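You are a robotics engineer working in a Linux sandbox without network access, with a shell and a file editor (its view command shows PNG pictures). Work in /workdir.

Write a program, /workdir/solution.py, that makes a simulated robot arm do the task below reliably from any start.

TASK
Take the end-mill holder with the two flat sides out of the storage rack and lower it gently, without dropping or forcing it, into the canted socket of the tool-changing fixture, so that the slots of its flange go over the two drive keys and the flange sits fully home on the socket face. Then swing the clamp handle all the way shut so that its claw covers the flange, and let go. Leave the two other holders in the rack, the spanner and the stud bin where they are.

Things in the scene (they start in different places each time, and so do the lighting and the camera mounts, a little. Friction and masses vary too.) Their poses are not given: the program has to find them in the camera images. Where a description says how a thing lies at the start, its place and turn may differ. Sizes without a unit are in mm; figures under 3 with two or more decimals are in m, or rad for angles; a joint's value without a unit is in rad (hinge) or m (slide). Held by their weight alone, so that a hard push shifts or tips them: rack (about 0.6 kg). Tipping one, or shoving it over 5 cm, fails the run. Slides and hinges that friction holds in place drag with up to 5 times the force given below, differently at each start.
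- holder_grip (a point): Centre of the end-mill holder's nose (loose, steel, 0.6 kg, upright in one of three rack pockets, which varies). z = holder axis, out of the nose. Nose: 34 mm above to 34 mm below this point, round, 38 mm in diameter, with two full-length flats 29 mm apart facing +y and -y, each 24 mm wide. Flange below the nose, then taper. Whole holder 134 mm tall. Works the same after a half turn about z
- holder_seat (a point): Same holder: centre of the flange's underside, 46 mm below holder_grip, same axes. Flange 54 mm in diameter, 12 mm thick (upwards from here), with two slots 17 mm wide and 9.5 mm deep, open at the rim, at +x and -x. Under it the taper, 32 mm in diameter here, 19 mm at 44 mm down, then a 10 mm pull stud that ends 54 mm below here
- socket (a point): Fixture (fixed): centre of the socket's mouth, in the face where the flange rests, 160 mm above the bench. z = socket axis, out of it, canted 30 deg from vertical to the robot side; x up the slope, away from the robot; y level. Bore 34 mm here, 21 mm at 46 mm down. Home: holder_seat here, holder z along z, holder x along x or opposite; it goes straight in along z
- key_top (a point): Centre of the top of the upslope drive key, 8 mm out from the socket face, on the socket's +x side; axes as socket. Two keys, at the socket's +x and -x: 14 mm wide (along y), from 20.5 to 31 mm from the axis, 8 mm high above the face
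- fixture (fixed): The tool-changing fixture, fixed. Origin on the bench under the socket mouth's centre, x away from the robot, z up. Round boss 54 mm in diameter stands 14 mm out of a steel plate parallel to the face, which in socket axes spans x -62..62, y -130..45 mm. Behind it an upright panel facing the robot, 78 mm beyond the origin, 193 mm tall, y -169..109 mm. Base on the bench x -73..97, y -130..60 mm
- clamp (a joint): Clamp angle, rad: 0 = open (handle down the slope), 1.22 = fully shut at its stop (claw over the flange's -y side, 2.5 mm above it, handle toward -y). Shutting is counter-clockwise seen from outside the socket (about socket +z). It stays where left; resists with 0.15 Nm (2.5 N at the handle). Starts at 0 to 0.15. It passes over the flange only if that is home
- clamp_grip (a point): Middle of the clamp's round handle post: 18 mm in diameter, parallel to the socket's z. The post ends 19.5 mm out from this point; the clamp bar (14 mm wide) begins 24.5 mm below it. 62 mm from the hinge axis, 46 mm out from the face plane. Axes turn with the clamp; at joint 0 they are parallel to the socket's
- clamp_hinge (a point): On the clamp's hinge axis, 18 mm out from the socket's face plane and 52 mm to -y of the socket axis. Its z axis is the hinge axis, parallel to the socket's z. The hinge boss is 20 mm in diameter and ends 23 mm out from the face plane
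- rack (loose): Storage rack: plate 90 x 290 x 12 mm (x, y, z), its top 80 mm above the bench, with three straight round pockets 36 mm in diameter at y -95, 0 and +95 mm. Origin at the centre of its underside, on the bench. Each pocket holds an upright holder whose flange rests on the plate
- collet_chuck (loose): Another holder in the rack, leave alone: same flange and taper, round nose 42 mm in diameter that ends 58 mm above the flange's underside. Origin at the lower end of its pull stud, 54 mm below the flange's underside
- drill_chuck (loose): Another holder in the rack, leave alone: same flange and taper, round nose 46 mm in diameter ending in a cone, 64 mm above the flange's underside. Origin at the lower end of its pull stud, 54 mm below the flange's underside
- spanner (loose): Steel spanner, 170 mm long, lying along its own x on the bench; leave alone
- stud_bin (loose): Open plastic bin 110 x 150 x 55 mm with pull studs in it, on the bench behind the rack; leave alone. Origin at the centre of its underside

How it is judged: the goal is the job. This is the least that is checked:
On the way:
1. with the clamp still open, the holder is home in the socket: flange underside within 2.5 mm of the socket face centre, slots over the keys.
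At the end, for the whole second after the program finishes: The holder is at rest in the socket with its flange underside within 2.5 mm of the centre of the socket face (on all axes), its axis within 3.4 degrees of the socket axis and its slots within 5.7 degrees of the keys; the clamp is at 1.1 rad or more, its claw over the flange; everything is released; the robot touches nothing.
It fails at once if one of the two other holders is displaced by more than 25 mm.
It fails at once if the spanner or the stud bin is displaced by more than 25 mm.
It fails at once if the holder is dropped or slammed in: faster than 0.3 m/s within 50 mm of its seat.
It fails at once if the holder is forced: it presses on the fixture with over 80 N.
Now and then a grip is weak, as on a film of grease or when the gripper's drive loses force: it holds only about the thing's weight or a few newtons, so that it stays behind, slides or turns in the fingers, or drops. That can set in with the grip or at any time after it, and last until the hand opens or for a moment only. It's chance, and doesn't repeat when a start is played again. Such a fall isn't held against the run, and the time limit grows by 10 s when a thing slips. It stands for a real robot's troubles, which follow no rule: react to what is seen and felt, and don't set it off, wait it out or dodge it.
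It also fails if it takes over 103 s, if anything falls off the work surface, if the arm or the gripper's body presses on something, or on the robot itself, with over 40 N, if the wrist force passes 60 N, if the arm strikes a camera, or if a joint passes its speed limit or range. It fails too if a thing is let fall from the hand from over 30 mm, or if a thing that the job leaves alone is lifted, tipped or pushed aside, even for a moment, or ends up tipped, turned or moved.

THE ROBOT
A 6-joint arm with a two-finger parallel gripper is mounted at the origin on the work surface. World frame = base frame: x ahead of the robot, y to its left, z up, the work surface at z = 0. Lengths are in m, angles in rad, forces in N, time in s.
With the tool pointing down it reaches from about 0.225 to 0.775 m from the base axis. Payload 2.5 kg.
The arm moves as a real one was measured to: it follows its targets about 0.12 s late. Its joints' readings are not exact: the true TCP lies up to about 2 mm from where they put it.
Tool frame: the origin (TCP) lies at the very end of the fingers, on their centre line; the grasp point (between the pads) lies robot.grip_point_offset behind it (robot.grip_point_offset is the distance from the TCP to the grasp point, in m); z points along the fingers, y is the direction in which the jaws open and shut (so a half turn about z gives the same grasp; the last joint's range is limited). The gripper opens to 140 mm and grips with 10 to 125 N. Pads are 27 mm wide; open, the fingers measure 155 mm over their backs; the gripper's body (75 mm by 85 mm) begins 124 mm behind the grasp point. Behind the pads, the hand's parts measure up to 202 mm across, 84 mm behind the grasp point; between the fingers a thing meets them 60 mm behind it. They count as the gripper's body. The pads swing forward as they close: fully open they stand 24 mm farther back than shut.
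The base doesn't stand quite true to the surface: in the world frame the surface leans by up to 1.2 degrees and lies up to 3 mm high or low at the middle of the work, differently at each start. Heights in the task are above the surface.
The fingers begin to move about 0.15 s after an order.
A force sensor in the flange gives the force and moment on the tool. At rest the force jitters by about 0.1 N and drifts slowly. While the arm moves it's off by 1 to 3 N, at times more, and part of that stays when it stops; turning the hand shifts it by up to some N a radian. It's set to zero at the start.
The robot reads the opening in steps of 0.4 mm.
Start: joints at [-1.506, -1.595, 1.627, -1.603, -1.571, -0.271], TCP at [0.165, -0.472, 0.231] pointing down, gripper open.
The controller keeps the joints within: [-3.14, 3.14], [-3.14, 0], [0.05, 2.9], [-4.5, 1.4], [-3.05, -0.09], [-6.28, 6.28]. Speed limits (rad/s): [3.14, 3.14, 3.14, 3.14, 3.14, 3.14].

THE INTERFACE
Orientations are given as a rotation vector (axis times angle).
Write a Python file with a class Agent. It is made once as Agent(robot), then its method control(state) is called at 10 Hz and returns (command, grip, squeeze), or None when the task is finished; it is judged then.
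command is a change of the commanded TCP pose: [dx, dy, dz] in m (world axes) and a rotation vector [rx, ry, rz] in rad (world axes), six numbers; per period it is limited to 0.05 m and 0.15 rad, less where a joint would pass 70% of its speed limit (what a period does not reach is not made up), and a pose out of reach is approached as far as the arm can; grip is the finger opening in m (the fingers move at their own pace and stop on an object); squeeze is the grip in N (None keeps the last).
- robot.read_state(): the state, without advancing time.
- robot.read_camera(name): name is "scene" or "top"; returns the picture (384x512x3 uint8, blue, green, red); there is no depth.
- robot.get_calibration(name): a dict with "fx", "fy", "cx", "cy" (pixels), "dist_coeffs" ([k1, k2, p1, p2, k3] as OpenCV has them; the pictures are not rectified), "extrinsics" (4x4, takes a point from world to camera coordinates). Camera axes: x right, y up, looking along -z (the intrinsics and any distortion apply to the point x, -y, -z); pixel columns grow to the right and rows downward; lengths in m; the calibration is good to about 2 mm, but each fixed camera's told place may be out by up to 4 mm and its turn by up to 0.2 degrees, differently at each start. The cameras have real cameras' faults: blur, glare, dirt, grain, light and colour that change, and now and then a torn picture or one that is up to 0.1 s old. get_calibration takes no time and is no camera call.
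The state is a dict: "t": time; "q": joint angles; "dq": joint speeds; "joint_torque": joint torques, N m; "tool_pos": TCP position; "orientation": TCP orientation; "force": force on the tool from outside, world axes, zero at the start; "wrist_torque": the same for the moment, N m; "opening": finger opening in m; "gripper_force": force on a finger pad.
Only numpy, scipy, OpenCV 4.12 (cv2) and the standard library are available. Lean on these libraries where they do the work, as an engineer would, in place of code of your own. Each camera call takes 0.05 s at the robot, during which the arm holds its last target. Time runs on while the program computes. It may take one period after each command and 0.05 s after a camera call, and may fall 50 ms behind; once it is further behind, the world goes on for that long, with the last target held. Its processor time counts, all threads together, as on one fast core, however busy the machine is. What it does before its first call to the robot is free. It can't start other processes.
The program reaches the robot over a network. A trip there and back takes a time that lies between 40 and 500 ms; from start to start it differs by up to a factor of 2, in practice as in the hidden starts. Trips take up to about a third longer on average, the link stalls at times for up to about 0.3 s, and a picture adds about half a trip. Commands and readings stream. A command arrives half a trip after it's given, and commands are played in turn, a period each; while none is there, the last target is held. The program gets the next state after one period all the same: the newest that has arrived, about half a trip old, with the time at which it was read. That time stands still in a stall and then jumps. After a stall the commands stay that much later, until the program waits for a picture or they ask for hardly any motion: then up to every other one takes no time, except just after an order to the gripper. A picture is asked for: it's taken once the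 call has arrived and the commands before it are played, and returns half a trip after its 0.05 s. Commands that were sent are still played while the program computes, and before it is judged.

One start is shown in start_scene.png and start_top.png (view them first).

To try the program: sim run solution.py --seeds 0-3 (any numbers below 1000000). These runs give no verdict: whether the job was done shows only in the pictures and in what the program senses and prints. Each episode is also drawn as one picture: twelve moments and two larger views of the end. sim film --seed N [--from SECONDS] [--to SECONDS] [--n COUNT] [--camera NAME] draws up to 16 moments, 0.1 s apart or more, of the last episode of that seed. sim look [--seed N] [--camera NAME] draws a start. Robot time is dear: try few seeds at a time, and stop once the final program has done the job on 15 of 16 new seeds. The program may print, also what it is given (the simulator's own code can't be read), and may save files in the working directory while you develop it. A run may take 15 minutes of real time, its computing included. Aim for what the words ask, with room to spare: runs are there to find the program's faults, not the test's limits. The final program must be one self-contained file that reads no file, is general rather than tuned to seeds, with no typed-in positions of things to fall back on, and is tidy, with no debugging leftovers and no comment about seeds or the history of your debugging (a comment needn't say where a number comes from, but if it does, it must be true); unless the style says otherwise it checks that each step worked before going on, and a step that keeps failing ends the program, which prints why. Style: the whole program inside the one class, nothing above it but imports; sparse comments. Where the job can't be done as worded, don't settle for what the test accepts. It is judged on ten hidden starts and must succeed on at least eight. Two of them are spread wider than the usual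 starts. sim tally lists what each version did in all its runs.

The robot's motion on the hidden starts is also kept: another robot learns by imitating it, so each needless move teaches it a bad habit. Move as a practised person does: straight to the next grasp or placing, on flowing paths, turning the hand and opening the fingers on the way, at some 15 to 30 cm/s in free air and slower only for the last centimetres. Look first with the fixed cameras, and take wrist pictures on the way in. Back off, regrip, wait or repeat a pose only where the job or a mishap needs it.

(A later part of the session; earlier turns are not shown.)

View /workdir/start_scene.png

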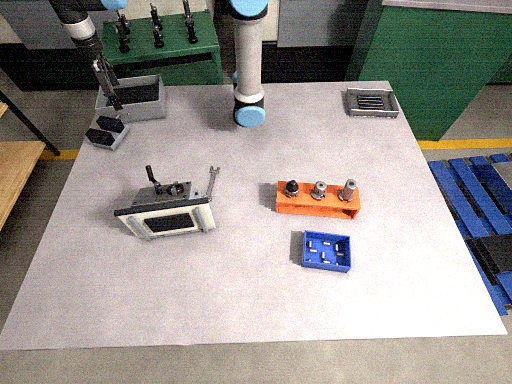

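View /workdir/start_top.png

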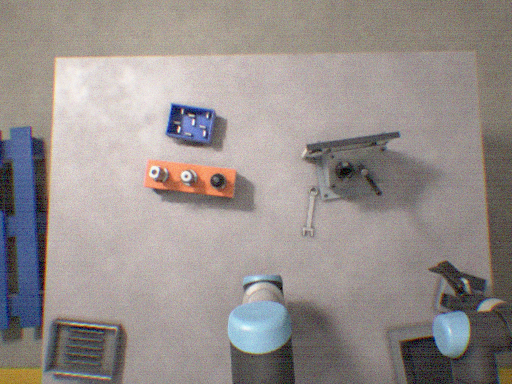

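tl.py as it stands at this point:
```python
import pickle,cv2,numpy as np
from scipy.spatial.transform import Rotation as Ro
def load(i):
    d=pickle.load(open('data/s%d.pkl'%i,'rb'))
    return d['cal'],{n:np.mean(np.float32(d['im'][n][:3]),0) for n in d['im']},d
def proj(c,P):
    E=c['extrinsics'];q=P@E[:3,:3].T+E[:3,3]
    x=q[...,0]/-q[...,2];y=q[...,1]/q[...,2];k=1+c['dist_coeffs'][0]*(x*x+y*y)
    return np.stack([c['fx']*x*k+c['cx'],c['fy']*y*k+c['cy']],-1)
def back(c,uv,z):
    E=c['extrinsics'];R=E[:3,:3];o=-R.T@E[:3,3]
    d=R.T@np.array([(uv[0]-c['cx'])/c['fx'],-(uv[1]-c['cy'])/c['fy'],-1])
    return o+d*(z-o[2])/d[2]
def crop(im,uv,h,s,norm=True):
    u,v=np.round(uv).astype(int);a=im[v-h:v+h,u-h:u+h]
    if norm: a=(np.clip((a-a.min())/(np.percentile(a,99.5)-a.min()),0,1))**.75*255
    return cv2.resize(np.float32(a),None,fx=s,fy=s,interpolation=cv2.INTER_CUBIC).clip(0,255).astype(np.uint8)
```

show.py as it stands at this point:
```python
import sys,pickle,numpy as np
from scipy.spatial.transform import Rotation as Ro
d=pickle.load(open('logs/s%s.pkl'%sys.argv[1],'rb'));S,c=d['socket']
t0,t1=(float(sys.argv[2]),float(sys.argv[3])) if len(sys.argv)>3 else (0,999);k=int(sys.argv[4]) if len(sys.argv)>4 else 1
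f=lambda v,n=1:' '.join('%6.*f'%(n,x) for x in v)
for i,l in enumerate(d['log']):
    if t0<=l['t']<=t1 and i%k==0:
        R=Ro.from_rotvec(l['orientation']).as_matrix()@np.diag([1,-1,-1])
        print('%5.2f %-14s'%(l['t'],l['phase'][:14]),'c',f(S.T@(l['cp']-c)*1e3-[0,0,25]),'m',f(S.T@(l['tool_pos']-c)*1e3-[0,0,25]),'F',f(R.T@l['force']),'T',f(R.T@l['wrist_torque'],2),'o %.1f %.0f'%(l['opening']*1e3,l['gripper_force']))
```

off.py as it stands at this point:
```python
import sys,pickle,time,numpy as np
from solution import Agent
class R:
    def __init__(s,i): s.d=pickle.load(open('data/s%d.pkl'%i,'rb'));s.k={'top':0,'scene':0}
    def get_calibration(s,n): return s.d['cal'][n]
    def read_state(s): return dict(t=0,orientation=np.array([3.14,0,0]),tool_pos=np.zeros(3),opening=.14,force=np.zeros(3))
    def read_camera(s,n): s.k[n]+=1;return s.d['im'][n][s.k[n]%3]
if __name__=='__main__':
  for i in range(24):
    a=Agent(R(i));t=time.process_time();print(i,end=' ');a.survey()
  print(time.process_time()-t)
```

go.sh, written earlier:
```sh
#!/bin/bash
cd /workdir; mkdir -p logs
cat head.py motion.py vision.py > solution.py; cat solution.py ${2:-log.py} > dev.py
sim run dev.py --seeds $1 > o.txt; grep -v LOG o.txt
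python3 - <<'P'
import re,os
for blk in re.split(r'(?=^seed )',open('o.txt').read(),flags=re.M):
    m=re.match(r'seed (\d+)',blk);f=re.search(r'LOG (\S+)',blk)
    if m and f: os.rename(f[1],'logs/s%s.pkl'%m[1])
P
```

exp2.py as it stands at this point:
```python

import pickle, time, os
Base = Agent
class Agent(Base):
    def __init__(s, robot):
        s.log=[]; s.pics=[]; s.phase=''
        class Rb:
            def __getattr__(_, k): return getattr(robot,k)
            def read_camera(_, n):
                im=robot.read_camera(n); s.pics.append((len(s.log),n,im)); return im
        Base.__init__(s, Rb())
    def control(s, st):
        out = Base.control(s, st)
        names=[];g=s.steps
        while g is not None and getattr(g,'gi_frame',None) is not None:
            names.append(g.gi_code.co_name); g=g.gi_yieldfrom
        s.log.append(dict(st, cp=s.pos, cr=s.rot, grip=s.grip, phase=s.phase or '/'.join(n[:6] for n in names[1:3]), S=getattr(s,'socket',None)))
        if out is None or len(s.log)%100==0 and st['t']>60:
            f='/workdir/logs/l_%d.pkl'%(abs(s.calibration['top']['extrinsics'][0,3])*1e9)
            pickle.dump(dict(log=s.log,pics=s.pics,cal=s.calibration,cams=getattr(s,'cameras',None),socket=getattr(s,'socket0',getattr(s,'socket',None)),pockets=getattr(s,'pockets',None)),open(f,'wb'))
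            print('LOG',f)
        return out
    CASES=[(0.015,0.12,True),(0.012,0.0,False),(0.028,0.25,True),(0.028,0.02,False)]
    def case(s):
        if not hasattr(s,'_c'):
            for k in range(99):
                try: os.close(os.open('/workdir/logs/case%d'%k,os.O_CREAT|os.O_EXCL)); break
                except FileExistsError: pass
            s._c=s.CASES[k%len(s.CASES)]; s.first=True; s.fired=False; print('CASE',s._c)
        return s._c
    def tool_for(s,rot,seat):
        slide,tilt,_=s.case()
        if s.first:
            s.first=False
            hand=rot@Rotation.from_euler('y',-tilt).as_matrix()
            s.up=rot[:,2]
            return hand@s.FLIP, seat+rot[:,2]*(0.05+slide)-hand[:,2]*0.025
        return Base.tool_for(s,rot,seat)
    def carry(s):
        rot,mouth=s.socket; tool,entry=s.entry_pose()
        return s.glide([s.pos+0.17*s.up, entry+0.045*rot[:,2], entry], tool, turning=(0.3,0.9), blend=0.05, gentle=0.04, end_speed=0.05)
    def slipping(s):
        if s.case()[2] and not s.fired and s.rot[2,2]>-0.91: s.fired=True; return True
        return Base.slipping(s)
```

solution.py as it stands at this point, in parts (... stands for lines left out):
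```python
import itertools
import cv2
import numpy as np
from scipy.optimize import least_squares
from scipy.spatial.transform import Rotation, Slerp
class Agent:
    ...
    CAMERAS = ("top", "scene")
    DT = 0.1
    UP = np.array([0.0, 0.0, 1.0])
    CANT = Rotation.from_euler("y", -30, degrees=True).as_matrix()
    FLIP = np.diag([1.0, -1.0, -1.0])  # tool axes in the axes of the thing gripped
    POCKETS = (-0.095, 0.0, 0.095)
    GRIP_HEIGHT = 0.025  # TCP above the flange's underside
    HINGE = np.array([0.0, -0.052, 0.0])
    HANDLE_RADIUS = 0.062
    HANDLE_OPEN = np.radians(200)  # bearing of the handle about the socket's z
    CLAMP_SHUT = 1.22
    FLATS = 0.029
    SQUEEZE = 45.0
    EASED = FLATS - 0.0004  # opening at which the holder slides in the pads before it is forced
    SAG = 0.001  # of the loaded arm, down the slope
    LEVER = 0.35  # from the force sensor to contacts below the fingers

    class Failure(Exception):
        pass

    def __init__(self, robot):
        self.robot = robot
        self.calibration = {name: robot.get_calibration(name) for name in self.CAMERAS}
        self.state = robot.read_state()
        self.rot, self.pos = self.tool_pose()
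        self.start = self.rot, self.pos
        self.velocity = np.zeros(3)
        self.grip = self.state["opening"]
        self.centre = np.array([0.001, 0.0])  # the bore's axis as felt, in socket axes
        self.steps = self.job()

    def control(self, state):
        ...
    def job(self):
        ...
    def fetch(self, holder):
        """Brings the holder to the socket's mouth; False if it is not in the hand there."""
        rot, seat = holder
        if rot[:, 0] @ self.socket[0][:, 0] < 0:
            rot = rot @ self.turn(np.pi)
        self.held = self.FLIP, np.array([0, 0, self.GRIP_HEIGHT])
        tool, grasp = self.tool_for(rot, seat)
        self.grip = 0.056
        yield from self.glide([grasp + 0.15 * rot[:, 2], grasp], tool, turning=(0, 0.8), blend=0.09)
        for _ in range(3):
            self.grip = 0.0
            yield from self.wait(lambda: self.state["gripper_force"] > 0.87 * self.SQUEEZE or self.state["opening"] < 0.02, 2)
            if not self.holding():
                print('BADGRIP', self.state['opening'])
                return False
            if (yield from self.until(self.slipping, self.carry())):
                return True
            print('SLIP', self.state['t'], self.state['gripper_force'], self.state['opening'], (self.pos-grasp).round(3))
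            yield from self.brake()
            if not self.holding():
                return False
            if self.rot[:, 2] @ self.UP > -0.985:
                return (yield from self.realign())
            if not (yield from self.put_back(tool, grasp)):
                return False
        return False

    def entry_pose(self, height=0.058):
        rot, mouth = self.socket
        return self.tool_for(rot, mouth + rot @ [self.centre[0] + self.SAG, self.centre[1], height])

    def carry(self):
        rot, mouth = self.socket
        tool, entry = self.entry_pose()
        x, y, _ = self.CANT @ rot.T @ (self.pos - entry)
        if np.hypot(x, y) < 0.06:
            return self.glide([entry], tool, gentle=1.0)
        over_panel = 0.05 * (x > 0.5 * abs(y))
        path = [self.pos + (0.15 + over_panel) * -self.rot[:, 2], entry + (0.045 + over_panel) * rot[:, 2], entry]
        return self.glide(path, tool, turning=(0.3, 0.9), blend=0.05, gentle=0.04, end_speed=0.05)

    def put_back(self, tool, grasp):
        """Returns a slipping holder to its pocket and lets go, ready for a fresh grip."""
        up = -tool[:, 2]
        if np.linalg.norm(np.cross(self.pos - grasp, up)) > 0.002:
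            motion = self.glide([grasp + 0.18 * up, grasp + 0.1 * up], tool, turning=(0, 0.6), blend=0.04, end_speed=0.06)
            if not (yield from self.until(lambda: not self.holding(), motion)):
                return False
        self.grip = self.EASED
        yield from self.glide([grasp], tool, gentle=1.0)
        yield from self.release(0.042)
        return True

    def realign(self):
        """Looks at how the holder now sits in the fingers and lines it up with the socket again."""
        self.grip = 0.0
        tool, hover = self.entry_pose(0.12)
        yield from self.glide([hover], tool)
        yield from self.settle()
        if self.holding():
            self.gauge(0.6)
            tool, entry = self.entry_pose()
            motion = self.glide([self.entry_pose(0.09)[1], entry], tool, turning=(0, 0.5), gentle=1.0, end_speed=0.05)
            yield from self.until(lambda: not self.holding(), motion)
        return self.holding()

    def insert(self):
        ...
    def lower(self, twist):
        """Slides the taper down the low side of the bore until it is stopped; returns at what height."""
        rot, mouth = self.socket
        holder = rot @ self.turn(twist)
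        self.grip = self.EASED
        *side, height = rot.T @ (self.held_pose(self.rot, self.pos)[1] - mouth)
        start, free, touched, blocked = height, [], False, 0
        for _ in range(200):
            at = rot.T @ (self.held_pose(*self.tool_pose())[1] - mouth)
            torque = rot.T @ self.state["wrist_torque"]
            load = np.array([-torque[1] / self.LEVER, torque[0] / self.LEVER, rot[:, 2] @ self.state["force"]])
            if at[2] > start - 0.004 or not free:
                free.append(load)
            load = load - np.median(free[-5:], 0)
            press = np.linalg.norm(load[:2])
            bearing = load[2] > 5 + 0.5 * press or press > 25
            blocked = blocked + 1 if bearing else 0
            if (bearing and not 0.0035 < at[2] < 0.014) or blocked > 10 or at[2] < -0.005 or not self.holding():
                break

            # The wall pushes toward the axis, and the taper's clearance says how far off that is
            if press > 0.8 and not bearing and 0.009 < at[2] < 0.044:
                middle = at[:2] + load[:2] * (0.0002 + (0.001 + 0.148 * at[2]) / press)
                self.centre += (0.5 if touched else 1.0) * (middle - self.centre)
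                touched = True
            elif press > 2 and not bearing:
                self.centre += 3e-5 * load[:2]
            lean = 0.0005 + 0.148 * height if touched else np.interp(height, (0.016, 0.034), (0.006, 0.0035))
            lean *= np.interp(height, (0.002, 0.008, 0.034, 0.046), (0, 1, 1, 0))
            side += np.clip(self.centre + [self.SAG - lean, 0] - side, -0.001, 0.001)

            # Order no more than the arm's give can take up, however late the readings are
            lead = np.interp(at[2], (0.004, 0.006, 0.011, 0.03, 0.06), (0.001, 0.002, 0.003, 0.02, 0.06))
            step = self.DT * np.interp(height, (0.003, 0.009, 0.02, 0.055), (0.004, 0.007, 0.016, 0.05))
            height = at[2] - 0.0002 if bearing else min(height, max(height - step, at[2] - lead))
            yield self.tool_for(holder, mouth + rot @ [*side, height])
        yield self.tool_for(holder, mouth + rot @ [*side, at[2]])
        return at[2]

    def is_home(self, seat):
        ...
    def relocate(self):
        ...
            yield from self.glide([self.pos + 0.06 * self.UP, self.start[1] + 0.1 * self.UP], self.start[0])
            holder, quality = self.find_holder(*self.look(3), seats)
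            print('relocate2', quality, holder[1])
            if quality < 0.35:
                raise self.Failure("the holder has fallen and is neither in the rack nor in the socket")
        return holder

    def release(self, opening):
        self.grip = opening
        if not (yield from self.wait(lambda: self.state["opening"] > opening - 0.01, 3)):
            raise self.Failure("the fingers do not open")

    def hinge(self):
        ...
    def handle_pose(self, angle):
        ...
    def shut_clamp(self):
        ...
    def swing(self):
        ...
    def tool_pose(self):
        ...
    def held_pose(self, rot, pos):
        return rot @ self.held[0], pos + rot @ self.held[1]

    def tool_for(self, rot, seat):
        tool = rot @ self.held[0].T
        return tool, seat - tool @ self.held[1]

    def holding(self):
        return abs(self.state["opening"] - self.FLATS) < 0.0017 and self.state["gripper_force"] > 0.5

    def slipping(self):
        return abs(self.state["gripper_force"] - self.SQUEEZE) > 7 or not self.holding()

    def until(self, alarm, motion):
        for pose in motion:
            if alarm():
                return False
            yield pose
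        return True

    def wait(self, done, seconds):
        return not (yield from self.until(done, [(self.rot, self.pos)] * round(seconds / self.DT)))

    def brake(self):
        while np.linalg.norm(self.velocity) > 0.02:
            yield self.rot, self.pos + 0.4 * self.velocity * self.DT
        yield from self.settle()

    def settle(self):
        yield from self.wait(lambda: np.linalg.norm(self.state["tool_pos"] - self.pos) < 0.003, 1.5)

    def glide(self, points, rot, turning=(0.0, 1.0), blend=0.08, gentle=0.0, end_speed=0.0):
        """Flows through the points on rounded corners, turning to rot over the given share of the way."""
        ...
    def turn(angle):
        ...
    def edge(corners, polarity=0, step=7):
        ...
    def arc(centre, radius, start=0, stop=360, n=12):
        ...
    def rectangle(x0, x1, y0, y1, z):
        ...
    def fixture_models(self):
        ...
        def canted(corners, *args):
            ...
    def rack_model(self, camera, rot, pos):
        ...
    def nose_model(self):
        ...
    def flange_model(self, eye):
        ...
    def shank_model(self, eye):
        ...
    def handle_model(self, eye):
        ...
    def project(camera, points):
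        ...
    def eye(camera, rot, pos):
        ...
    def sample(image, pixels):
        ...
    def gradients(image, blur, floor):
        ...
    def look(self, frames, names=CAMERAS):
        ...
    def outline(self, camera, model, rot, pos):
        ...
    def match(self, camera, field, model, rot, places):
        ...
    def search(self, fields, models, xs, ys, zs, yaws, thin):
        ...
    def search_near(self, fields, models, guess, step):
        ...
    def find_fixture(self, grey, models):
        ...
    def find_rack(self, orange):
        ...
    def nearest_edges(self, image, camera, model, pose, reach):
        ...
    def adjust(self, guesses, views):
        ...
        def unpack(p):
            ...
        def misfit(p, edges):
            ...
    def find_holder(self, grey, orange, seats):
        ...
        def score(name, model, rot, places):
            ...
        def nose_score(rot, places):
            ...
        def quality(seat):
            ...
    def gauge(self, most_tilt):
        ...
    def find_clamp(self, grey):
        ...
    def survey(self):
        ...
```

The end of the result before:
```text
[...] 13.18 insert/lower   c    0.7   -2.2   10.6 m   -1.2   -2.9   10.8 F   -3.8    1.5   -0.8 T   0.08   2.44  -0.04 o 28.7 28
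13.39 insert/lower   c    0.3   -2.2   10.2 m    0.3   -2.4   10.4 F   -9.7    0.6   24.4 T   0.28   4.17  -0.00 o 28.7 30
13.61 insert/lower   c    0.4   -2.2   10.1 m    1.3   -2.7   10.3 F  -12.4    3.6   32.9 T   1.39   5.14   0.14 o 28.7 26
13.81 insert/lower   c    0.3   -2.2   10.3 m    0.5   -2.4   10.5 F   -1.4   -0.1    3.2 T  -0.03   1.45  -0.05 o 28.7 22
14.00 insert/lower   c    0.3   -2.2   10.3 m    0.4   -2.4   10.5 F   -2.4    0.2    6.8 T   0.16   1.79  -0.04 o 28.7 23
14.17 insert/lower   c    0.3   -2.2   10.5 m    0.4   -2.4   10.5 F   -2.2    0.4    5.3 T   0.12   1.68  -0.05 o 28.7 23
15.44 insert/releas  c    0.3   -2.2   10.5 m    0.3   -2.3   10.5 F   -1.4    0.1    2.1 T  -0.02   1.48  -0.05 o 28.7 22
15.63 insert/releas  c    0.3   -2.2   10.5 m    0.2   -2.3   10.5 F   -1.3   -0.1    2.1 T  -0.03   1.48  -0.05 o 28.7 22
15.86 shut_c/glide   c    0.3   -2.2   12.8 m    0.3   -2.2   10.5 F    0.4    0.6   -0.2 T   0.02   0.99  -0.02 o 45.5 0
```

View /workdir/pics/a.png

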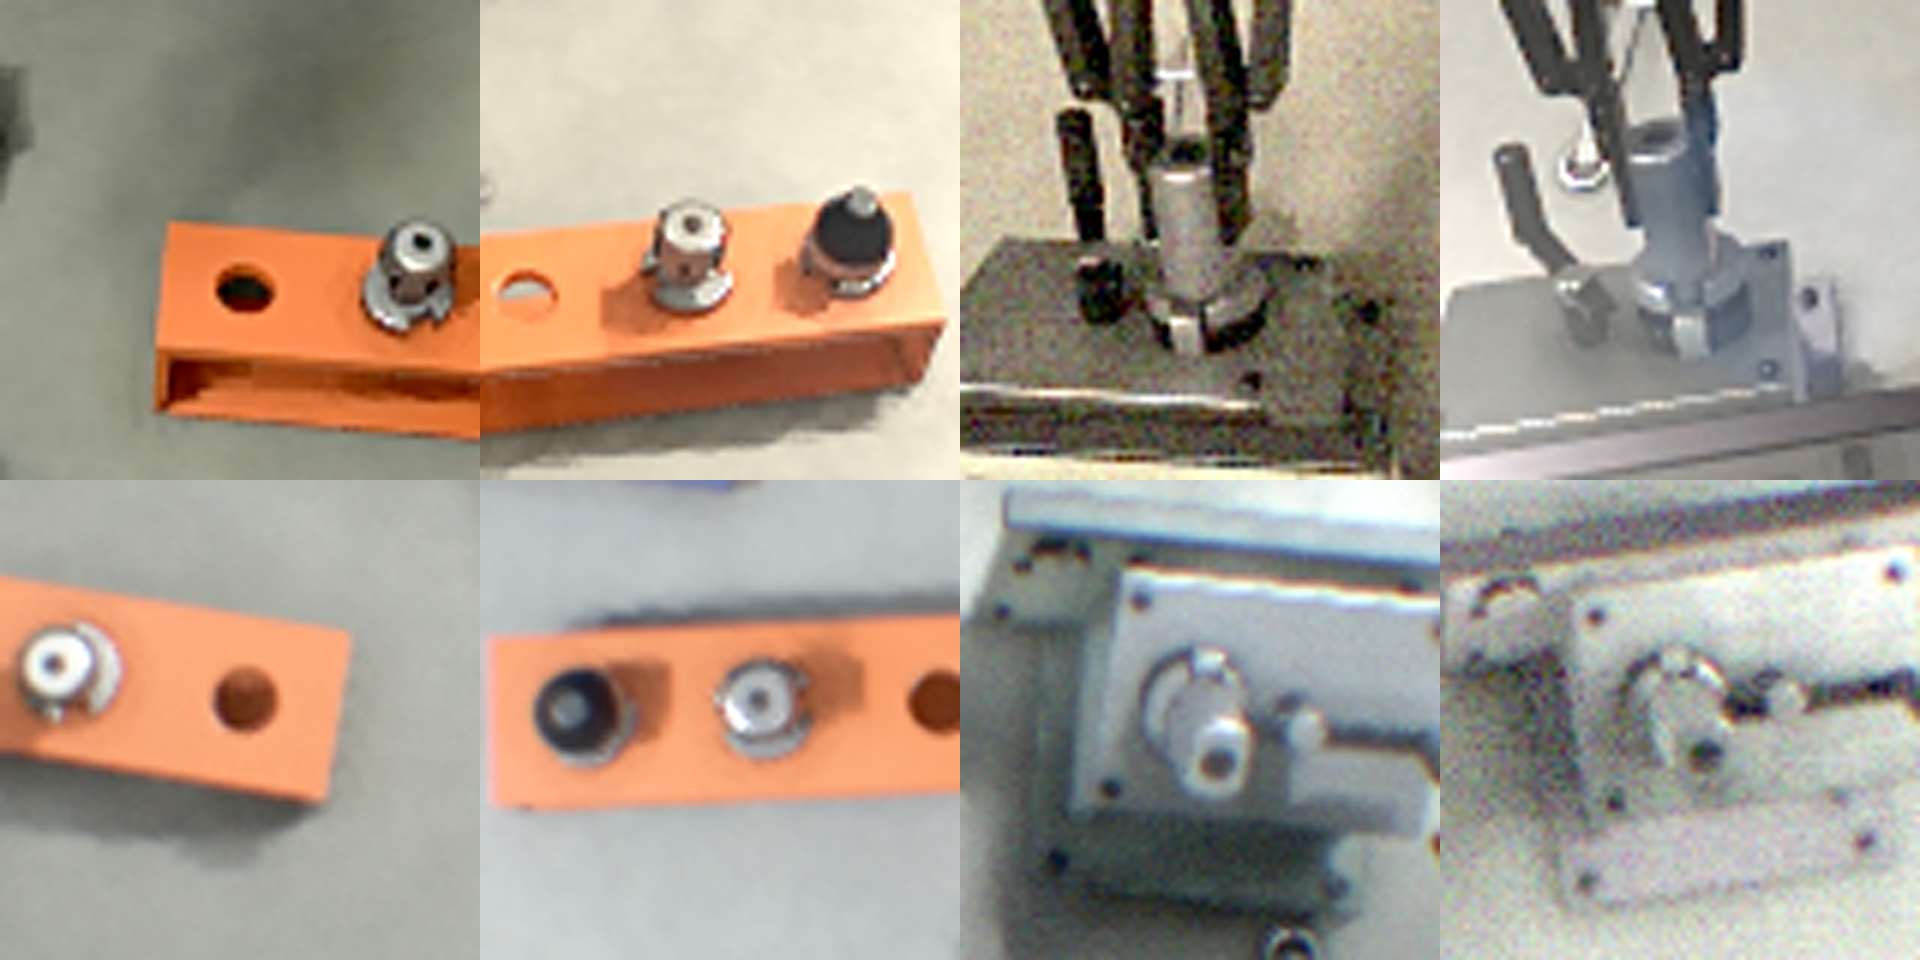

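```bash
cd /workdir; python3 - <<'E'
from tl import *
R=[]
for s in(15,17):
    d=pickle.load(open('logs/s%d.pkl'%s,'rb'));r=[]
    k=d['pics'][-1][0]
    for n in('top','scene'):
        im=np.mean([np.float32(p[2]) for p in d['pics'] if p[0]==k and p[1]==n],0)
        r.append(cv2.resize(im[70:300,110:430],None,fx=3,fy=3,interpolation=2))
    R.append(np.hstack(r))
cv2.imwrite('pics/a.png',np.vstack(R))
E
python3 show.py 14 7.5 12 3 | cut -c1-20,45-
```

View /workdir/pics/a.png

```text
 7.51 fetch/wait    m  -95.6  314.3   -0.1 F    0.6    0.3   -0.6 T   0.02   0.01  -0.01 o 56.0 0
 7.79 fetch/wait    m -103.4  314.3  -13.7 F   -0.0    0.3   -0.3 T   0.04   0.01  -0.00 o 56.0 0
 8.10 fetch/until   m -103.8  314.3  -14.8 F   -0.1   -0.0    4.6 T   0.16   0.24   0.00 o 28.3 44
 8.40 fetch/until   m -103.8  314.3  -14.7 F    1.2   -0.2   -0.5 T   0.04  -0.18  -0.01 o 28.3 44
 8.68 fetch/until   m  -99.2  314.3   -5.5 F    0.8    0.0   -8.0 T   0.03   0.00  -0.01 o 28.3 44
 8.97 fetch/until   m  -89.1  314.3   11.9 F    1.0    0.0   -7.9 T   0.03   0.00  -0.01 o 28.3 44
 9.31 fetch/until   m  -69.6  314.3   45.7 F   -0.3    1.2   -8.9 T   0.04   0.02   0.00 o 28.3 44
 9.60 fetch/until   m  -37.0  311.4  100.3 F    0.4    2.7   -6.4 T   0.35  -0.13  -0.01 o 28.3 44
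 9.91 fetch/until   m  -16.6  265.1  125.5 F   -0.1    2.5   -7.5 T   0.26   0.06  -0.01 o 28.3 44
10.20 fetch/until   m  -10.8  186.8  119.3 F   -1.1    2.1   -8.6 T   0.15   0.94  -0.02 o 28.3 44
10.49 fetch/until   m   -5.7  106.3  111.7 F   -3.0   -1.0   -7.0 T   0.04   1.88  -0.02 o 28.3 44
10.81 fetch/until   m   -1.1   31.9  103.3 F   -3.0   -0.6   -6.3 T  -0.15   2.31  -0.02 o 28.3 44
11.07 insert/lower  m    0.9    1.8   80.7 F   -2.0   -0.6   -6.5 T  -0.16   2.26  -0.02 o 28.3 44
11.41 insert/lower  m    0.8    0.2   53.8 F   -3.0    0.8   -6.5 T   0.01   2.31  -0.03 o 28.3 44
11.71 insert/lower  m    0.3    0.2   40.4 F   -2.6    0.3   -6.5 T   0.02   2.27  -0.02 o 28.7 28
[ WARN:0@0.235] global loadsave.cpp:1063 imwrite_ Unsupported depth image for selected encoder is fallbacked to CV_8U.
```

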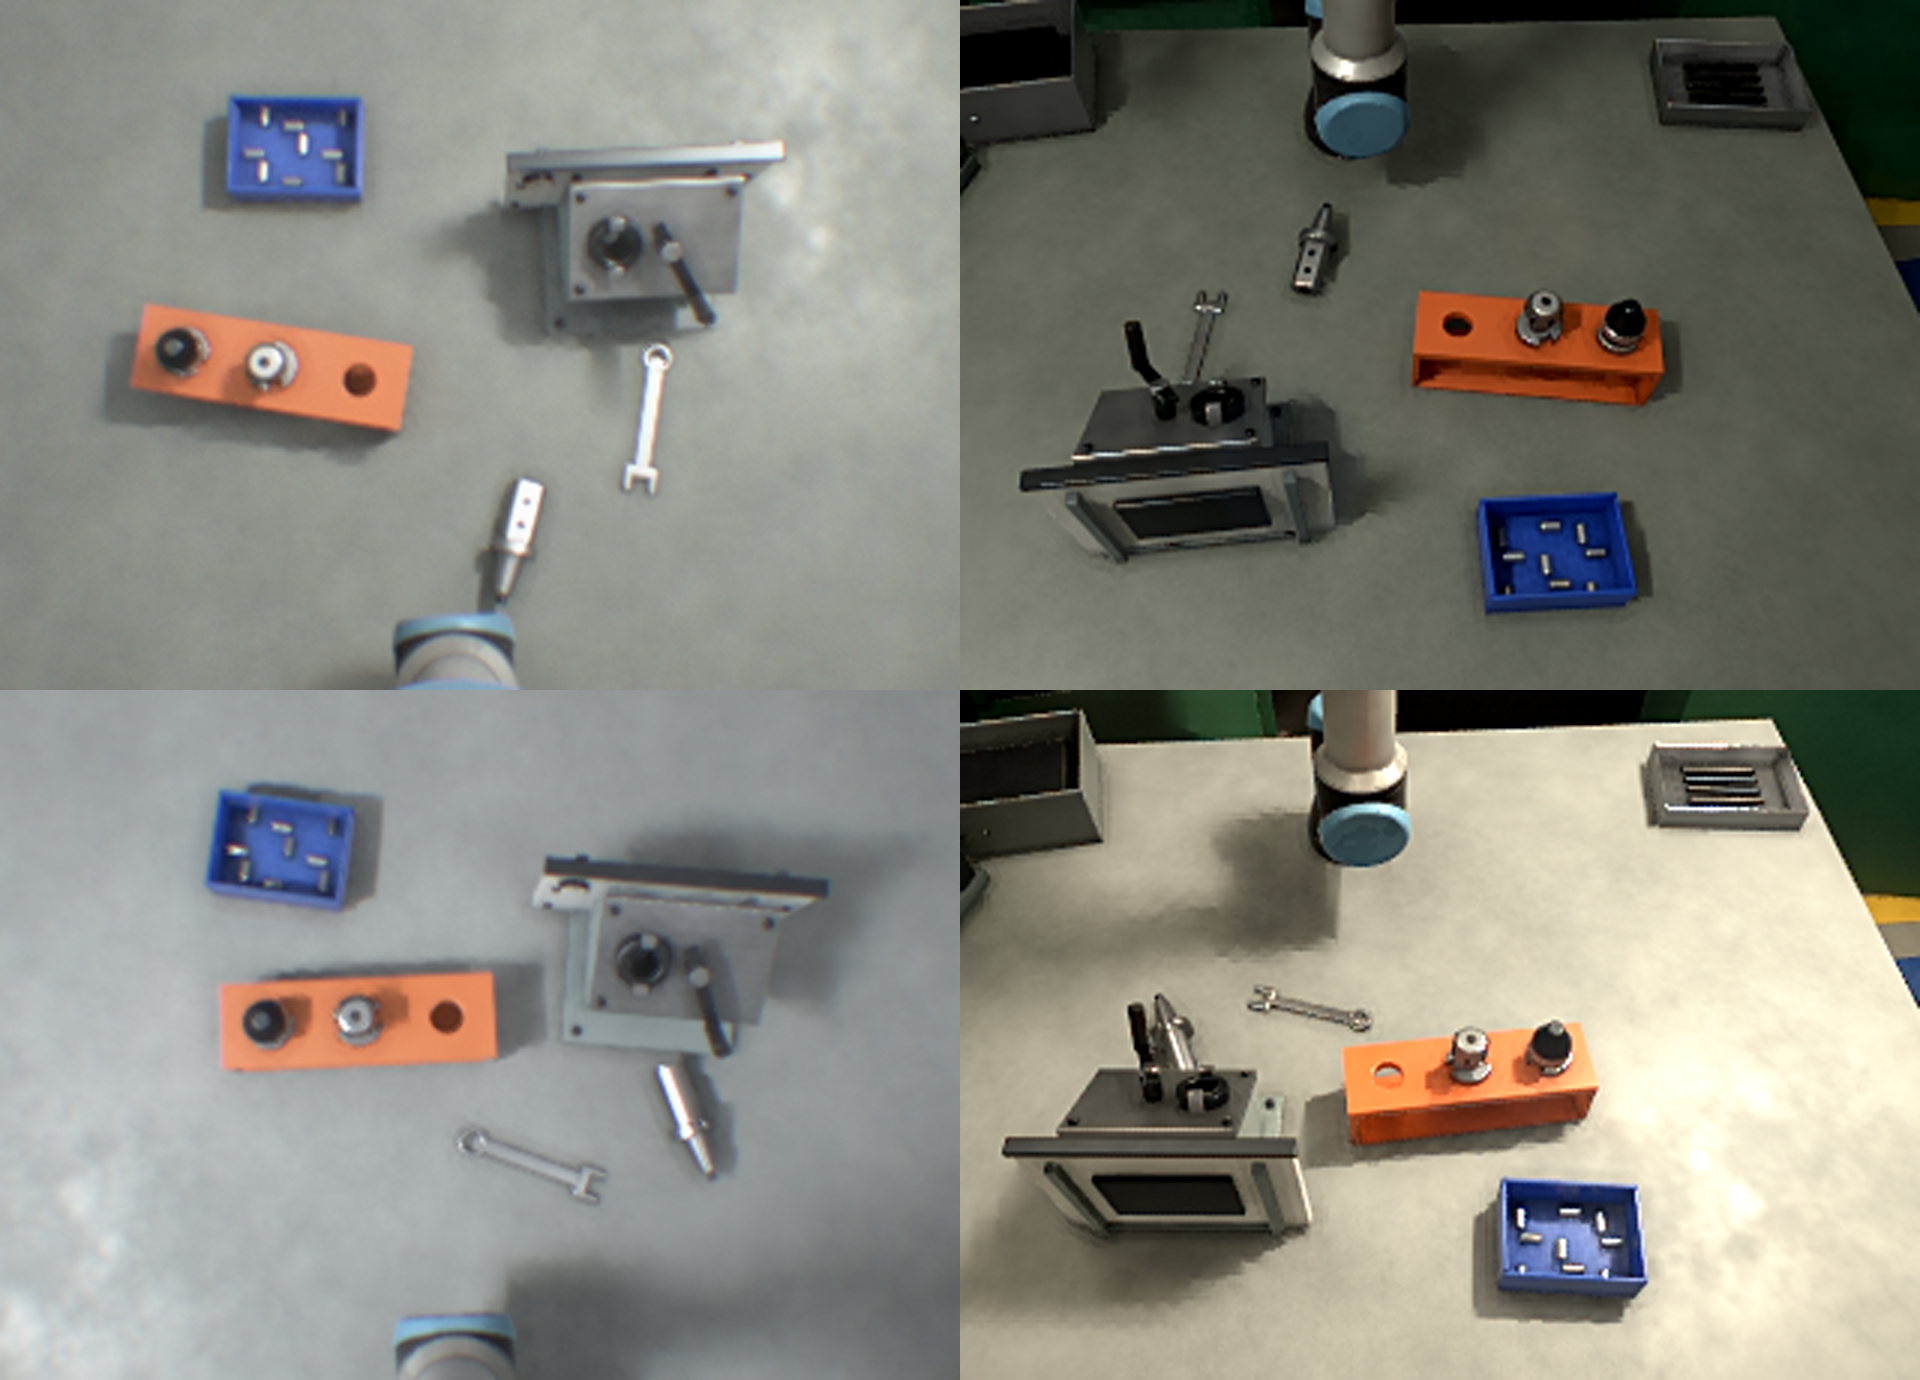

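```bash
cd /workdir; python3 - <<'E'
s=open('head.py').read()
s=s.replace('''    EASED = FLATS - 0.0004  # opening at which the holder slides in the pads before it is forced
''','''    LIGHT = 16.0  # pad force at which the holder slides in the pads before it is forced
''').replace('''        self.centre =''','''        self.eased_at = 0.0
        self.centre =''')
open('head.py','w').write(s)
s=open('motion.py').read()
s=s.replace('''            yield from self.wait(lambda: self.state["gripper_force"] > 0.87 * self.SQUEEZE or self.state["opening"] < 0.02, 2)
''','''            yield from self.wait(lambda: self.state["gripper_force"] > 0.5 or self.state["opening"] < 0.02, 3)
            yield from self.wait(lambda: not self.slipping(), 0.5)
''')
a=s.index('        up = -tool[:, 2]');b=s.index('        yield from self.release(0.042)')
s=s[:a]+'''        up = -tool[:, 2]
        if (self.pos - grasp) @ up > 0.05:
            aside = np.linalg.norm(np.cross(self.pos - grasp, up)) > 0.002
            path = [grasp + 0.16 * up] * int(aside) + [grasp + 0.05 * up]
            if not (yield from self.until(self.empty, self.glide(path, tool, turning=(0, 0.5), blend=0.03))):
                return False
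        for _ in range(40):
            if self.state["gripper_force"] < self.LIGHT:
                break
            self.ease()
            yield self.rot, self.pos
        if not self.holding():
            return False
        yield from self.glide([grasp], tool, gentle=1.0)
'''+s[b:]
s=s.replace("        self.grip = self.EASED\n        *side","        *side").replace('''        for _ in range(200):
''','''        for _ in range(200):
            self.ease()
''')
s=s.replace("lambda: not self.holding()","self.empty")
a=s.index('    def holding');b=s.index('    def until')
s=s[:a]+'''    def holding(self):
        return -0.004 < self.state["opening"] - self.FLATS < 0.001 and self.state["gripper_force"] > 0.5

    def empty(self):
        return not self.holding()

    def slipping(self):
        """A slide shows as a change of pad force, and as a narrower opening once it nears the fingertips."""
        return abs(self.state["gripper_force"] - self.SQUEEZE) > 6 or self.state["opening"] < self.FLATS - 0.0012 or self.empty()

    def ease(self):
        """Lightens the grip by opening a hair at a time, as the drive does not follow a lower squeeze."""
        if self.grip == 0:
            self.grip = min(self.state["opening"] + 0.0005, self.FLATS - 0.0002)
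        elif self.state["gripper_force"] > self.LIGHT and self.state["t"] > self.eased_at + 1.2:
            self.grip += 0.00015
        else:
            return
        self.eased_at = self.state["t"]

'''+s[b:]
a=s.index('        rot, mouth = self.socket\n        seats = self.pockets');b=s.index('    def release')
s=s[:a]+'''        holder = self.spot(self.look(2, ["scene"]))
        if holder is None:
            yield from self.glide([self.pos + 0.06 * self.UP, self.start[1] + 0.1 * self.UP], self.start[0])
            holder = self.spot(self.look(3))
        if holder is None:
            raise self.Failure("the holder has fallen and is neither in the rack nor in the socket")
        return holder

'''+s[b:]
open('motion.py','w').write(s)
s=open('vision.py').read()
s=s.replace('''    def gauge''','''    def spot(self, pictures):
        rot, mouth = self.socket
        in_socket = [(rot, mouth + rot[:, 2] * height) for height in (0, 0.008)]
        for seats, least in ((self.pockets, 0.45), (in_socket, 0.25)):
            holder, quality = self.find_holder(*pictures, seats)
            print('spot', round(quality, 2))
            if quality > least:
                return holder
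        return None

    def gauge''')
open('vision.py','w').write(s)
s=open('exp2.py').read()
s=s.replace("(0.015,0.12,True),(0.012,0.0,False),(0.028,0.25,True),(0.028,0.02,False)","(0.015,0.12,True),(0.028,0.25,True),(0.008,0.06,True)")
s=s.replace("if s.case()[2] and not s.fired and s.rot[2,2]>-0.91: s.fired=True; return True\n        return Base.slipping(s)","return s.rot[2,2]>-0.9 or s.empty()")
open('exp2.py','w').write(s)
E
cat head.py motion.py vision.py > solution.py
cat > off3.py <<'E'
from off import *
from scipy.spatial.transform import Rotation as Ro
for s in (2,3,4,8,10,11,12,13,14,16):
    d=pickle.load(open('logs/s%d.pkl'%s,'rb'));r=R(0);r.d={'cal':d['cal'],'im':{n:[[p[2] for p in d['pics'] if p[1]==n][-1]]*3 for n in('top','scene')}}
    a=Agent(r);a.cameras=d['cams'];a.socket=S,c=d['socket'];o=[]
    for names in(['scene'],a.CAMERAS):
        p=a.look(1,names);x=[a.find_holder(*p,[(S,c+S[:,2]*h)]) for h in(0,.008)]
        o+=[np.round([q[1] for q in x],2),np.degrees(Ro.from_matrix(S.T@x[0][0][0]).as_rotvec()[2]).round()]
    print(s,*o)
E
python3 off3.py; rm -f logs/case*; ./go.sh 15,17,18 exp2.py
```

```text
2 [0.55 0.02] 82.0 [0.43 0.16] 9.0
3 [ 0.6 -0.1] -77.0 [0.49 0.1 ] -61.0
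4 [ 0.62 -0.04] -51.0 [0.66 0.3 ] -6.0
8 [ 0.5  -0.02] 18.0 [0.51 0.21] 3.0
10 [0.45 0.02] -32.0 [0.44 0.14] 0.0
11 [ 0.67 -0.08] -80.0 [0.47 0.08] -69.0
12 [ 0.59 -0.06] 90.0 [0.5  0.13] 84.0
13 [ 0.59 -0.06] -74.0 [0.45 0.07] -63.0
14 [0.68 0.02] -57.0 [0.56 0.24] -13.0
16 [0.59 0.1 ] 8.0 [0.48 0.22] -3.0
seed 15: ran (27.71 s, 2.06 s of it while the program computed)
  peaks (forces smoothed over 0.04 s; joint_speed as a share of its limit): {'wrist_N': 25.84, 'joint_speed': 0.38}
  printed:
    scores [0.73 0.89 0.98] socket [ 0.5711 -0.1457  0.158 ] holder [0.4363 0.117  0.0803] 18.8 clamp 0.125
    CASE (0.015, 0.12, True)
    SLIP 9.6917 44.19617683393881 0.027602 [ 0.053 -0.204  0.154]
    gauge 0.54 [0.28  0.019 0.   ] [-17.8   0.2 103.2]
    height -1.8 centre [-1.1 -1.7] pad 16
    swing 1.217 1.256
    clamp seen 1.2
seed 17: ran (30.27 s, 2.32 s of it while the program computed)
  peaks (forces smoothed over 0.04 s; joint_speed as a share of its limit): {'wrist_N': 23.02, 'joint_speed': 0.39}
  printed:
    scores [0.64 0.86 0.82] socket [ 0.5489 -0.1698  0.1565] holder [0.4984 0.1407 0.081 ] 2.3 clamp 0.05
    CASE (0.028, 0.25, True)
    SLIP 10.5833 44.51960132952081 0.027602 [-0.013 -0.215  0.145]
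    gauge 0.56 [0.28  0.028 0.002] [-20.6   2.2  94.4]
    height -0.0 centre [-1.7 -0.7] pad 14
    swing 1.258 1.291
    clamp seen 1.25
seed 18: ran (29.7 s, 2.2 s of it while the program computed)
  peaks (forces smoothed over 0.04 s; joint_speed as a share of its limit): {'wrist_N': 26.02, 'joint_speed': 0.42}
  printed:
    scores [0.7  0.85 1.09] socket [ 0.6456 -0.0909  0.1625] holder [0.5743 0.1251 0.0823] 9.3 clamp 0.095
    CASE (0.008, 0.06, True)
    SLIP 10.4 44.19384827837348 0.027975 [ 0.005 -0.156  0.162]
    gauge 0.55 [0.08  0.008 0.001] [ -3.6   1.2 111.5]
    height 0.5 centre [-0.1 -1.5] pad 7
    swing 1.256 1.295
    clamp seen 1.26
seed 15 drawn, picture: /workdir/pics/film_46_15.png
seed 17 drawn, picture: /workdir/pics/film_46_17.png
seed 18 drawn, picture: /workdir/pics/film_46_18.png
3 run
```

```bash
cd /workdir; python3 show.py 15 9.5 19 2; python3 - <<'E'
s=open('vision.py').read()
a=s.index('        in_socket = [');b=s.index('    def gauge')
s=s[:a]+'''        holder, quality = self.find_holder(*pictures, self.pockets)
        print('spot', round(quality, 2))
        if quality > 0.45:
            return holder
        holder, quality = self.find_holder(*pictures, [(rot, mouth + rot[:, 2] * height) for height in (0, 0.008)])
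        print('spot socket', round(quality, 2))
        return (rot, holder[1]) if quality > 0.28 else None

'''+s[b:]
open('vision.py','w').write(s)
E
```

```bash
cd /workdir; ./go.sh 19-30 | grep -v drawn
```

```text
 9.60 fetch/until    c   -6.9   64.4  113.1 m  -29.9  224.4  137.0 F   -3.8    2.4   -5.2 T   0.54   0.60   0.05 o 27.6 44
 9.78 fetch/brake    c   -5.0   50.4  110.9 m  -24.2  188.7  131.7 F   -3.1   -0.4   -5.5 T   0.11   0.76   0.04 o 27.6 44
 9.99 fetch/brake    c   -4.8   48.8  110.6 m  -16.7  133.8  122.9 F   -2.6    0.9   -3.8 T   0.04   1.25   0.04 o 27.6 44
10.19 fetch/brake    c   -4.8   48.8  110.6 m   -9.6   81.3  114.7 F   -4.6   -2.8   -4.7 T  -0.47   1.64   0.04 o 27.6 44
10.38 fetch/brake    c   -4.8   48.8  110.6 m   -6.5   55.3  111.1 F   -4.6   -0.6   -4.1 T  -0.18   1.68   0.05 o 27.6 44
10.59 fetch/realig   c   -3.7   41.2  112.1 m   -5.5   49.2  110.2 F   -4.1   -0.0   -4.1 T  -0.03   1.67   0.04 o 27.6 44
10.80 fetch/realig   c   -0.8   20.3  116.1 m   -5.5   49.0  110.1 F   -4.6    0.2   -4.2 T   0.02   1.70   0.04 o 27.6 44
10.94 fetch/realig   c    1.3    5.1  119.0 m   -5.2   47.4  110.5 F   -4.7    0.7   -3.9 T   0.17   1.69   0.04 o 27.6 44
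11.18 fetch/realig   c    2.0   -0.0  120.0 m   -2.8   31.0  113.6 F   -4.7    0.7   -4.0 T   0.09   1.73   0.04 o 27.6 44
11.39 fetch/realig   c    2.0   -0.0  120.0 m   -0.6   14.3  116.8 F   -4.5   -0.8   -4.2 T  -0.03   1.81   0.03 o 27.6 44
11.58 fetch/realig   c    2.0   -0.0  120.0 m    0.8    3.3  118.9 F   -4.1   -0.5   -3.4 T  -0.12   1.83   0.05 o 27.6 44
13.05 fetch/realig   c    6.1   -0.0  113.9 m    1.3    0.2  119.5 F   -4.5   -0.2   -4.0 T   0.01   1.86   0.03 o 27.6 44
13.26 fetch/realig   c    8.5   -0.0  103.5 m    1.3    0.1  119.5 F   -4.6   -0.3   -4.0 T   0.01   1.85   0.03 o 27.6 44
13.43 fetch/realig   c    8.9   -0.0   90.4 m    3.0    0.0  117.8 F   -3.0   -0.5   -2.8 T  -0.01   1.71   0.04 o 27.6 44
13.66 fetch/realig   c    8.9   -0.0   78.0 m    7.2   -0.1  107.6 F   -5.3   -0.8   -3.1 T   0.02   2.34   0.04 o 27.6 44
13.85 insert/lower   c    8.9   -0.0   68.2 m    7.7   -0.2   96.3 F   -6.5   -0.0   -2.7 T   0.01   2.77   0.05 o 27.6 44
14.03 insert/lower   c    8.3   -0.0   59.9 m    8.1   -0.0   84.8 F   -5.8    0.1   -2.9 T   0.02   2.74   0.04 o 27.6 44
14.23 insert/lower   c    6.3    0.0   53.2 m    8.2    0.0   73.6 F   -5.1   -0.4   -2.3 T   0.03   2.73   0.02 o 27.6 44
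14.46 insert/lower   c    4.9    0.0   47.7 m    8.0    0.1   63.2 F   -5.1   -0.1   -2.4 T   0.03   2.73   0.02 o 28.3 23
14.63 insert/lower   c    4.2   -0.0   43.2 m    6.7    0.1   56.6 F   -5.6   -0.3   -3.0 T   0.02   2.73   0.03 o 28.3 23
14.86 insert/lower   c    3.6   -0.0   39.6 m    4.7    0.1   49.7 F   -5.4   -0.8   -2.8 T   0.02   2.74   0.03 o 28.3 23
15.05 insert/lower   c    3.2   -0.0   36.6 m    3.8    0.1   44.9 F   -5.3   -0.5   -2.7 T   0.03   2.74   0.03 o 28.3 23
15.27 insert/lower   c    2.9   -0.0   34.0 m    3.1    0.1   40.5 F   -5.8   -0.1   -2.6 T   0.03   2.73   0.03 o 28.3 23
15.46 insert/lower   c    2.9    0.0   31.9 m    2.7    0.1   37.4 F   -4.8   -0.1   -2.6 T   0.01   2.75   0.03 o 28.3 23
15.65 insert/lower   c    4.6   -1.6   30.1 m    2.5   -0.0   35.0 F   -4.0   -1.2   -2.6 T  -0.35   2.04   0.04 o 28.3 19
15.81 insert/lower   c    4.9   -1.7   28.6 m    2.6   -0.1   33.2 F   -2.9   -1.8   -2.5 T  -0.55   1.69   0.06 o 28.3 19
16.05 insert/lower   c    5.1   -1.7   27.7 m    3.3   -0.9   30.6 F   -5.3   -0.3   -2.3 T  -0.03   2.62   0.04 o 28.3 19
16.26 insert/lower   c    5.4   -1.7   26.6 m    4.0   -1.5   28.7 F   -5.4   -0.1   -3.0 T   0.02   2.74   0.03 o 28.3 19
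16.46 insert/lower   c    5.8   -1.7   25.4 m    4.2   -1.6   27.5 F   -5.9   -0.2   -2.6 T   0.03   2.72   0.05 o 28.3 19
16.67 insert/lower   c    6.2   -1.7   24.4 m    4.5   -1.6   26.5 F   -5.5   -0.6   -2.1 T   0.04   2.72   0.03 o 28.3 19
16.86 insert/lower   c    6.4   -1.7   23.7 m    4.9   -1.6   25.4 F   -5.5   -0.7   -2.7 T   0.04   2.74   0.02 o 28.3 15
17.05 insert/lower   c    6.5   -1.7   23.2 m    5.2   -1.6   24.3 F   -5.4   -0.4   -2.4 T   0.03   2.73   0.02 o 28.3 15
17.24 insert/lower   c    6.6   -1.7   22.4 m    5.5   -1.6   23.4 F   -5.6   -0.3   -2.8 T   0.03   2.74   0.02 o 28.3 15
17.44 insert/lower   c    6.7   -1.7   21.8 m    5.7   -1.6   22.8 F   -6.1   -0.6   -2.8 T   0.03   2.72   0.03 o 28.3 15
17.66 insert/lower   c    6.8   -1.7   21.2 m    5.8   -1.6   22.2 F   -5.9   -0.3   -2.5 T   0.03   2.72   0.03 o 28.3 15
17.84 insert/lower   c    6.8   -1.7   20.6 m    5.9   -1.6   21.6 F   -5.7   -0.3   -2.9 T   0.03   2.73   0.03 o 28.3 15
18.03 insert/lower   c    6.8   -1.7   20.0 m    6.0   -1.6   21.0 F   -5.5    0.1   -2.6 T   0.02   2.73   0.04 o 28.3 15
18.25 insert/lower   c    6.8   -1.7   19.4 m    6.0   -1.6   20.4 F   -5.3   -0.4   -2.3 T   0.03   2.73   0.02 o 28.3 15
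18.43 insert/lower   c    6.8   -1.7   18.8 m    6.0   -1.6   19.8 F   -5.2   -0.2   -2.7 T   0.02   2.74   0.02 o 28.3 15
18.64 insert/lower   c    6.8   -1.7   18.1 m    6.0   -1.6   19.1 F   -5.4   -0.3   -2.4 T   0.03   2.73   0.03 o 28.3 15
18.85 insert/lower   c    6.8   -1.7   17.6 m    6.0   -1.6   18.6 F   -5.5   -0.0   -2.5 T   0.02   2.73   0.03 o 28.3 15
```

```text
seed 19: ran (34.89 s, 2.51 s of it while the program computed)
  peaks (forces smoothed over 0.04 s; joint_speed as a share of its limit): {'wrist_N': 34.3, 'joint_speed': 0.45}
  printed:
    scores [0.67 0.91 0.81] socket [ 0.6933 -0.0937  0.1613] holder [0.5113 0.2504 0.0838] -25.8 clamp 0.035
    height 44.8 centre [1. 0.] pad 9
    gauge 0.47 [ 0.08  -0.012  0.001] [-6.2  1.2 56.4]
    gauge 0.59 [ 0.14  -0.011  0.001] [ -1.1   1.1 118.4]
    height 0.3 centre [-1.  -1.8] pad 11
    swing 1.235 1.274
    clamp seen 1.2
seed 20: stopped at 13.54 s: the force at the wrist passed 60 N (13.54 s, 1.93 s of it while the program computed)
  peaks (forces smoothed over 0.04 s; joint_speed as a share of its limit): {'wrist_N': 61.5, 'joint_speed': 0.31}
  printed:
    scores [0.74 0.87 1.03] socket [ 0.5945 -0.2769  0.1664] holder [0.5283 0.1708 0.0786] -9.0 clamp 0.155
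    height 38.7 centre [8.8 0.8] pad 10
seed 21: ran (30.43 s, 2.52 s of it while the program computed)
  peaks (forces smoothed over 0.04 s; joint_speed as a share of its limit): {'wrist_N': 21.61, 'joint_speed': 0.44}
  printed:
    scores [0.63 0.88 0.88] socket [ 0.6155 -0.1938  0.1622] holder [0.525  0.1681 0.0807] -29.4 clamp 0.05
    height 44.0 centre [1. 0.] pad 9
    gauge 0.41 [ 0.08  -0.011  0.002] [-5.5  2.2 54.6]
    gauge 0.47 [ 0.08  -0.01   0.002] [  1.2   2.1 118.4]
    height 1.8 centre [ 1.6 -1.3] pad 11
    swing 1.248 1.287
    clamp seen 1.22
seed 22: ran (26.26 s, 1.93 s of it while the program computed)
  peaks (forces smoothed over 0.04 s; joint_speed as a share of its limit): {'wrist_N': 17.89, 'joint_speed': 0.47}
  printed:
    scores [0.67 0.89 1.08] socket [ 0.4795 -0.2006  0.1609] holder [0.4949 0.1601 0.081 ] 13.6 clamp 0.035
    height 14.7 centre [ 0.7 -0.3] pad 2
    gauge 0.25 [0.    0.012 0.   ] [-0.3 -0.1  2.6]
    swing 1.283 1.321
    clamp seen 1.22
seed 23: ran (28.32 s, 1.96 s of it while the program computed)
  peaks (forces smoothed over 0.04 s; joint_speed as a share of its limit): {'wrist_N': 16.27, 'joint_speed': 0.43}
  printed:
    scores [0.66 0.85 0.88] socket [ 0.6016 -0.3045  0.1657] holder [0.4981 0.3883 0.08  ] -26.0 clamp 0.11
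    height 2.3 centre [2.2 0.5] pad 8
    swing 1.284 1.323
    clamp seen 1.19
seed 24: stopped at 12.77 s: the force at the wrist passed 60 N (12.77 s, 1.76 s of it while the program computed)
  peaks (forces smoothed over 0.04 s; joint_speed as a share of its limit): {'wrist_N': 61.01, 'joint_speed': 0.44}
  printed:
    scores [0.7  0.9  0.93] socket [ 0.5129 -0.0879  0.1562] holder [0.4043 0.1237 0.0779] -18.4 clamp 0.035
    height 40.4 centre [ 8.5 -1.7] pad 10
seed 25: ran (33.7 s, 2.83 s of it while the program computed)
  peaks (forces smoothed over 0.04 s; joint_speed as a share of its limit): {'wrist_N': 46.35, 'joint_speed': 0.4}
  printed:
    scores [0.57 0.86 0.85] socket [ 0.5804 -0.3237  0.1625] holder [0.5392 0.0468 0.0787] -25.0 clamp 0.08
    height 39.0 centre [1. 0.] pad 9
    gauge 0.31 [ 0.04  -0.012 -0.001] [-4.9 -0.8 50.6]
    gauge 0.55 [ 0.08  -0.012 -0.001] [ -0.3  -0.9 119.5]
    height -1.0 centre [0.3 0.1] pad 11
    swing 1.270 1.307
    clamp seen 1.2
seed 26: stopped at 24.05 s: the force at the wrist passed 60 N (24.05 s, 1.67 s of it while the program computed)
  peaks (forces smoothed over 0.04 s; joint_speed as a share of its limit): {'wrist_N': 60.43, 'joint_speed': 0.31}
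  printed:
    scores [0.63 0.85 0.97] socket [ 0.5245 -0.0802  0.1591] holder [0.3728 0.3247 0.0761] 7.7 clamp 0.125
    SLIP 11.05 47.65556792495772 0.027602 [ 0.004 -0.025  0.147]
    height 40.6 centre [8.2 1.9] pad 10
seed 27: stopped at 14.35 s: the force at the wrist passed 60 N (14.35 s, 2.19 s of it while the program computed)
  peaks (forces smoothed over 0.04 s; joint_speed as a share of its limit): {'wrist_N': 62.26, 'joint_speed': 0.31}
  printed:
    scores [0.58 0.86 0.94] socket [ 0.5159 -0.1875  0.1571] holder [0.469  0.3515 0.0832] 8.3 clamp 0.065
    height 42.5 centre [1. 0.] pad 10
seed 28: ran (27.99 s, 2.01 s of it while the program computed)
  peaks (forces smoothed over 0.04 s; joint_speed as a share of its limit): {'wrist_N': 28.53, 'joint_speed': 0.39}
  printed:
    scores [0.7  0.87 0.84] socket [ 0.635  -0.0983  0.1651] holder [0.3692 0.2921 0.0805] 10.5 clamp 0.035
    height -0.8 centre [ 3.5 -2.8] pad 9
    swing 1.225 1.264
    clamp seen 1.2
seed 29: ran (35.11 s, 2.02 s of it while the program computed)
  peaks (forces smoothed over 0.04 s; joint_speed as a share of its limit): {'wrist_N': 15.58, 'joint_speed': 0.38}
  printed:
    scores [0.62 0.86 0.78] socket [ 0.5383 -0.3064  0.1641] holder [0.57   0.0957 0.0775] 23.0 clamp 0.02
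    height 14.0 centre [0.6 0.9] pad 2
    gauge 0.22 [-0.06   0.009 -0.001] [3.3 0.  4.9]
    height 3.5 centre [1.6 1.8] pad 3
    swing 1.252 1.291
    clamp seen 1.22
seed 30: ran (29.97 s, 1.78 s of it while the program computed)
  peaks (forces smoothed over 0.04 s; joint_speed as a share of its limit): {'wrist_N': 26.67, 'joint_speed': 0.4}
  printed:
    scores [0.58 0.87 0.83] socket [ 0.6846 -0.0811  0.1617] holder [0.445  0.3992 0.072 ] -8.1 clamp 0.08
    height -1.6 centre [ 0.3 -1.3] pad 9
    swing 1.256 1.293
    clamp seen 1.23
12 run
```

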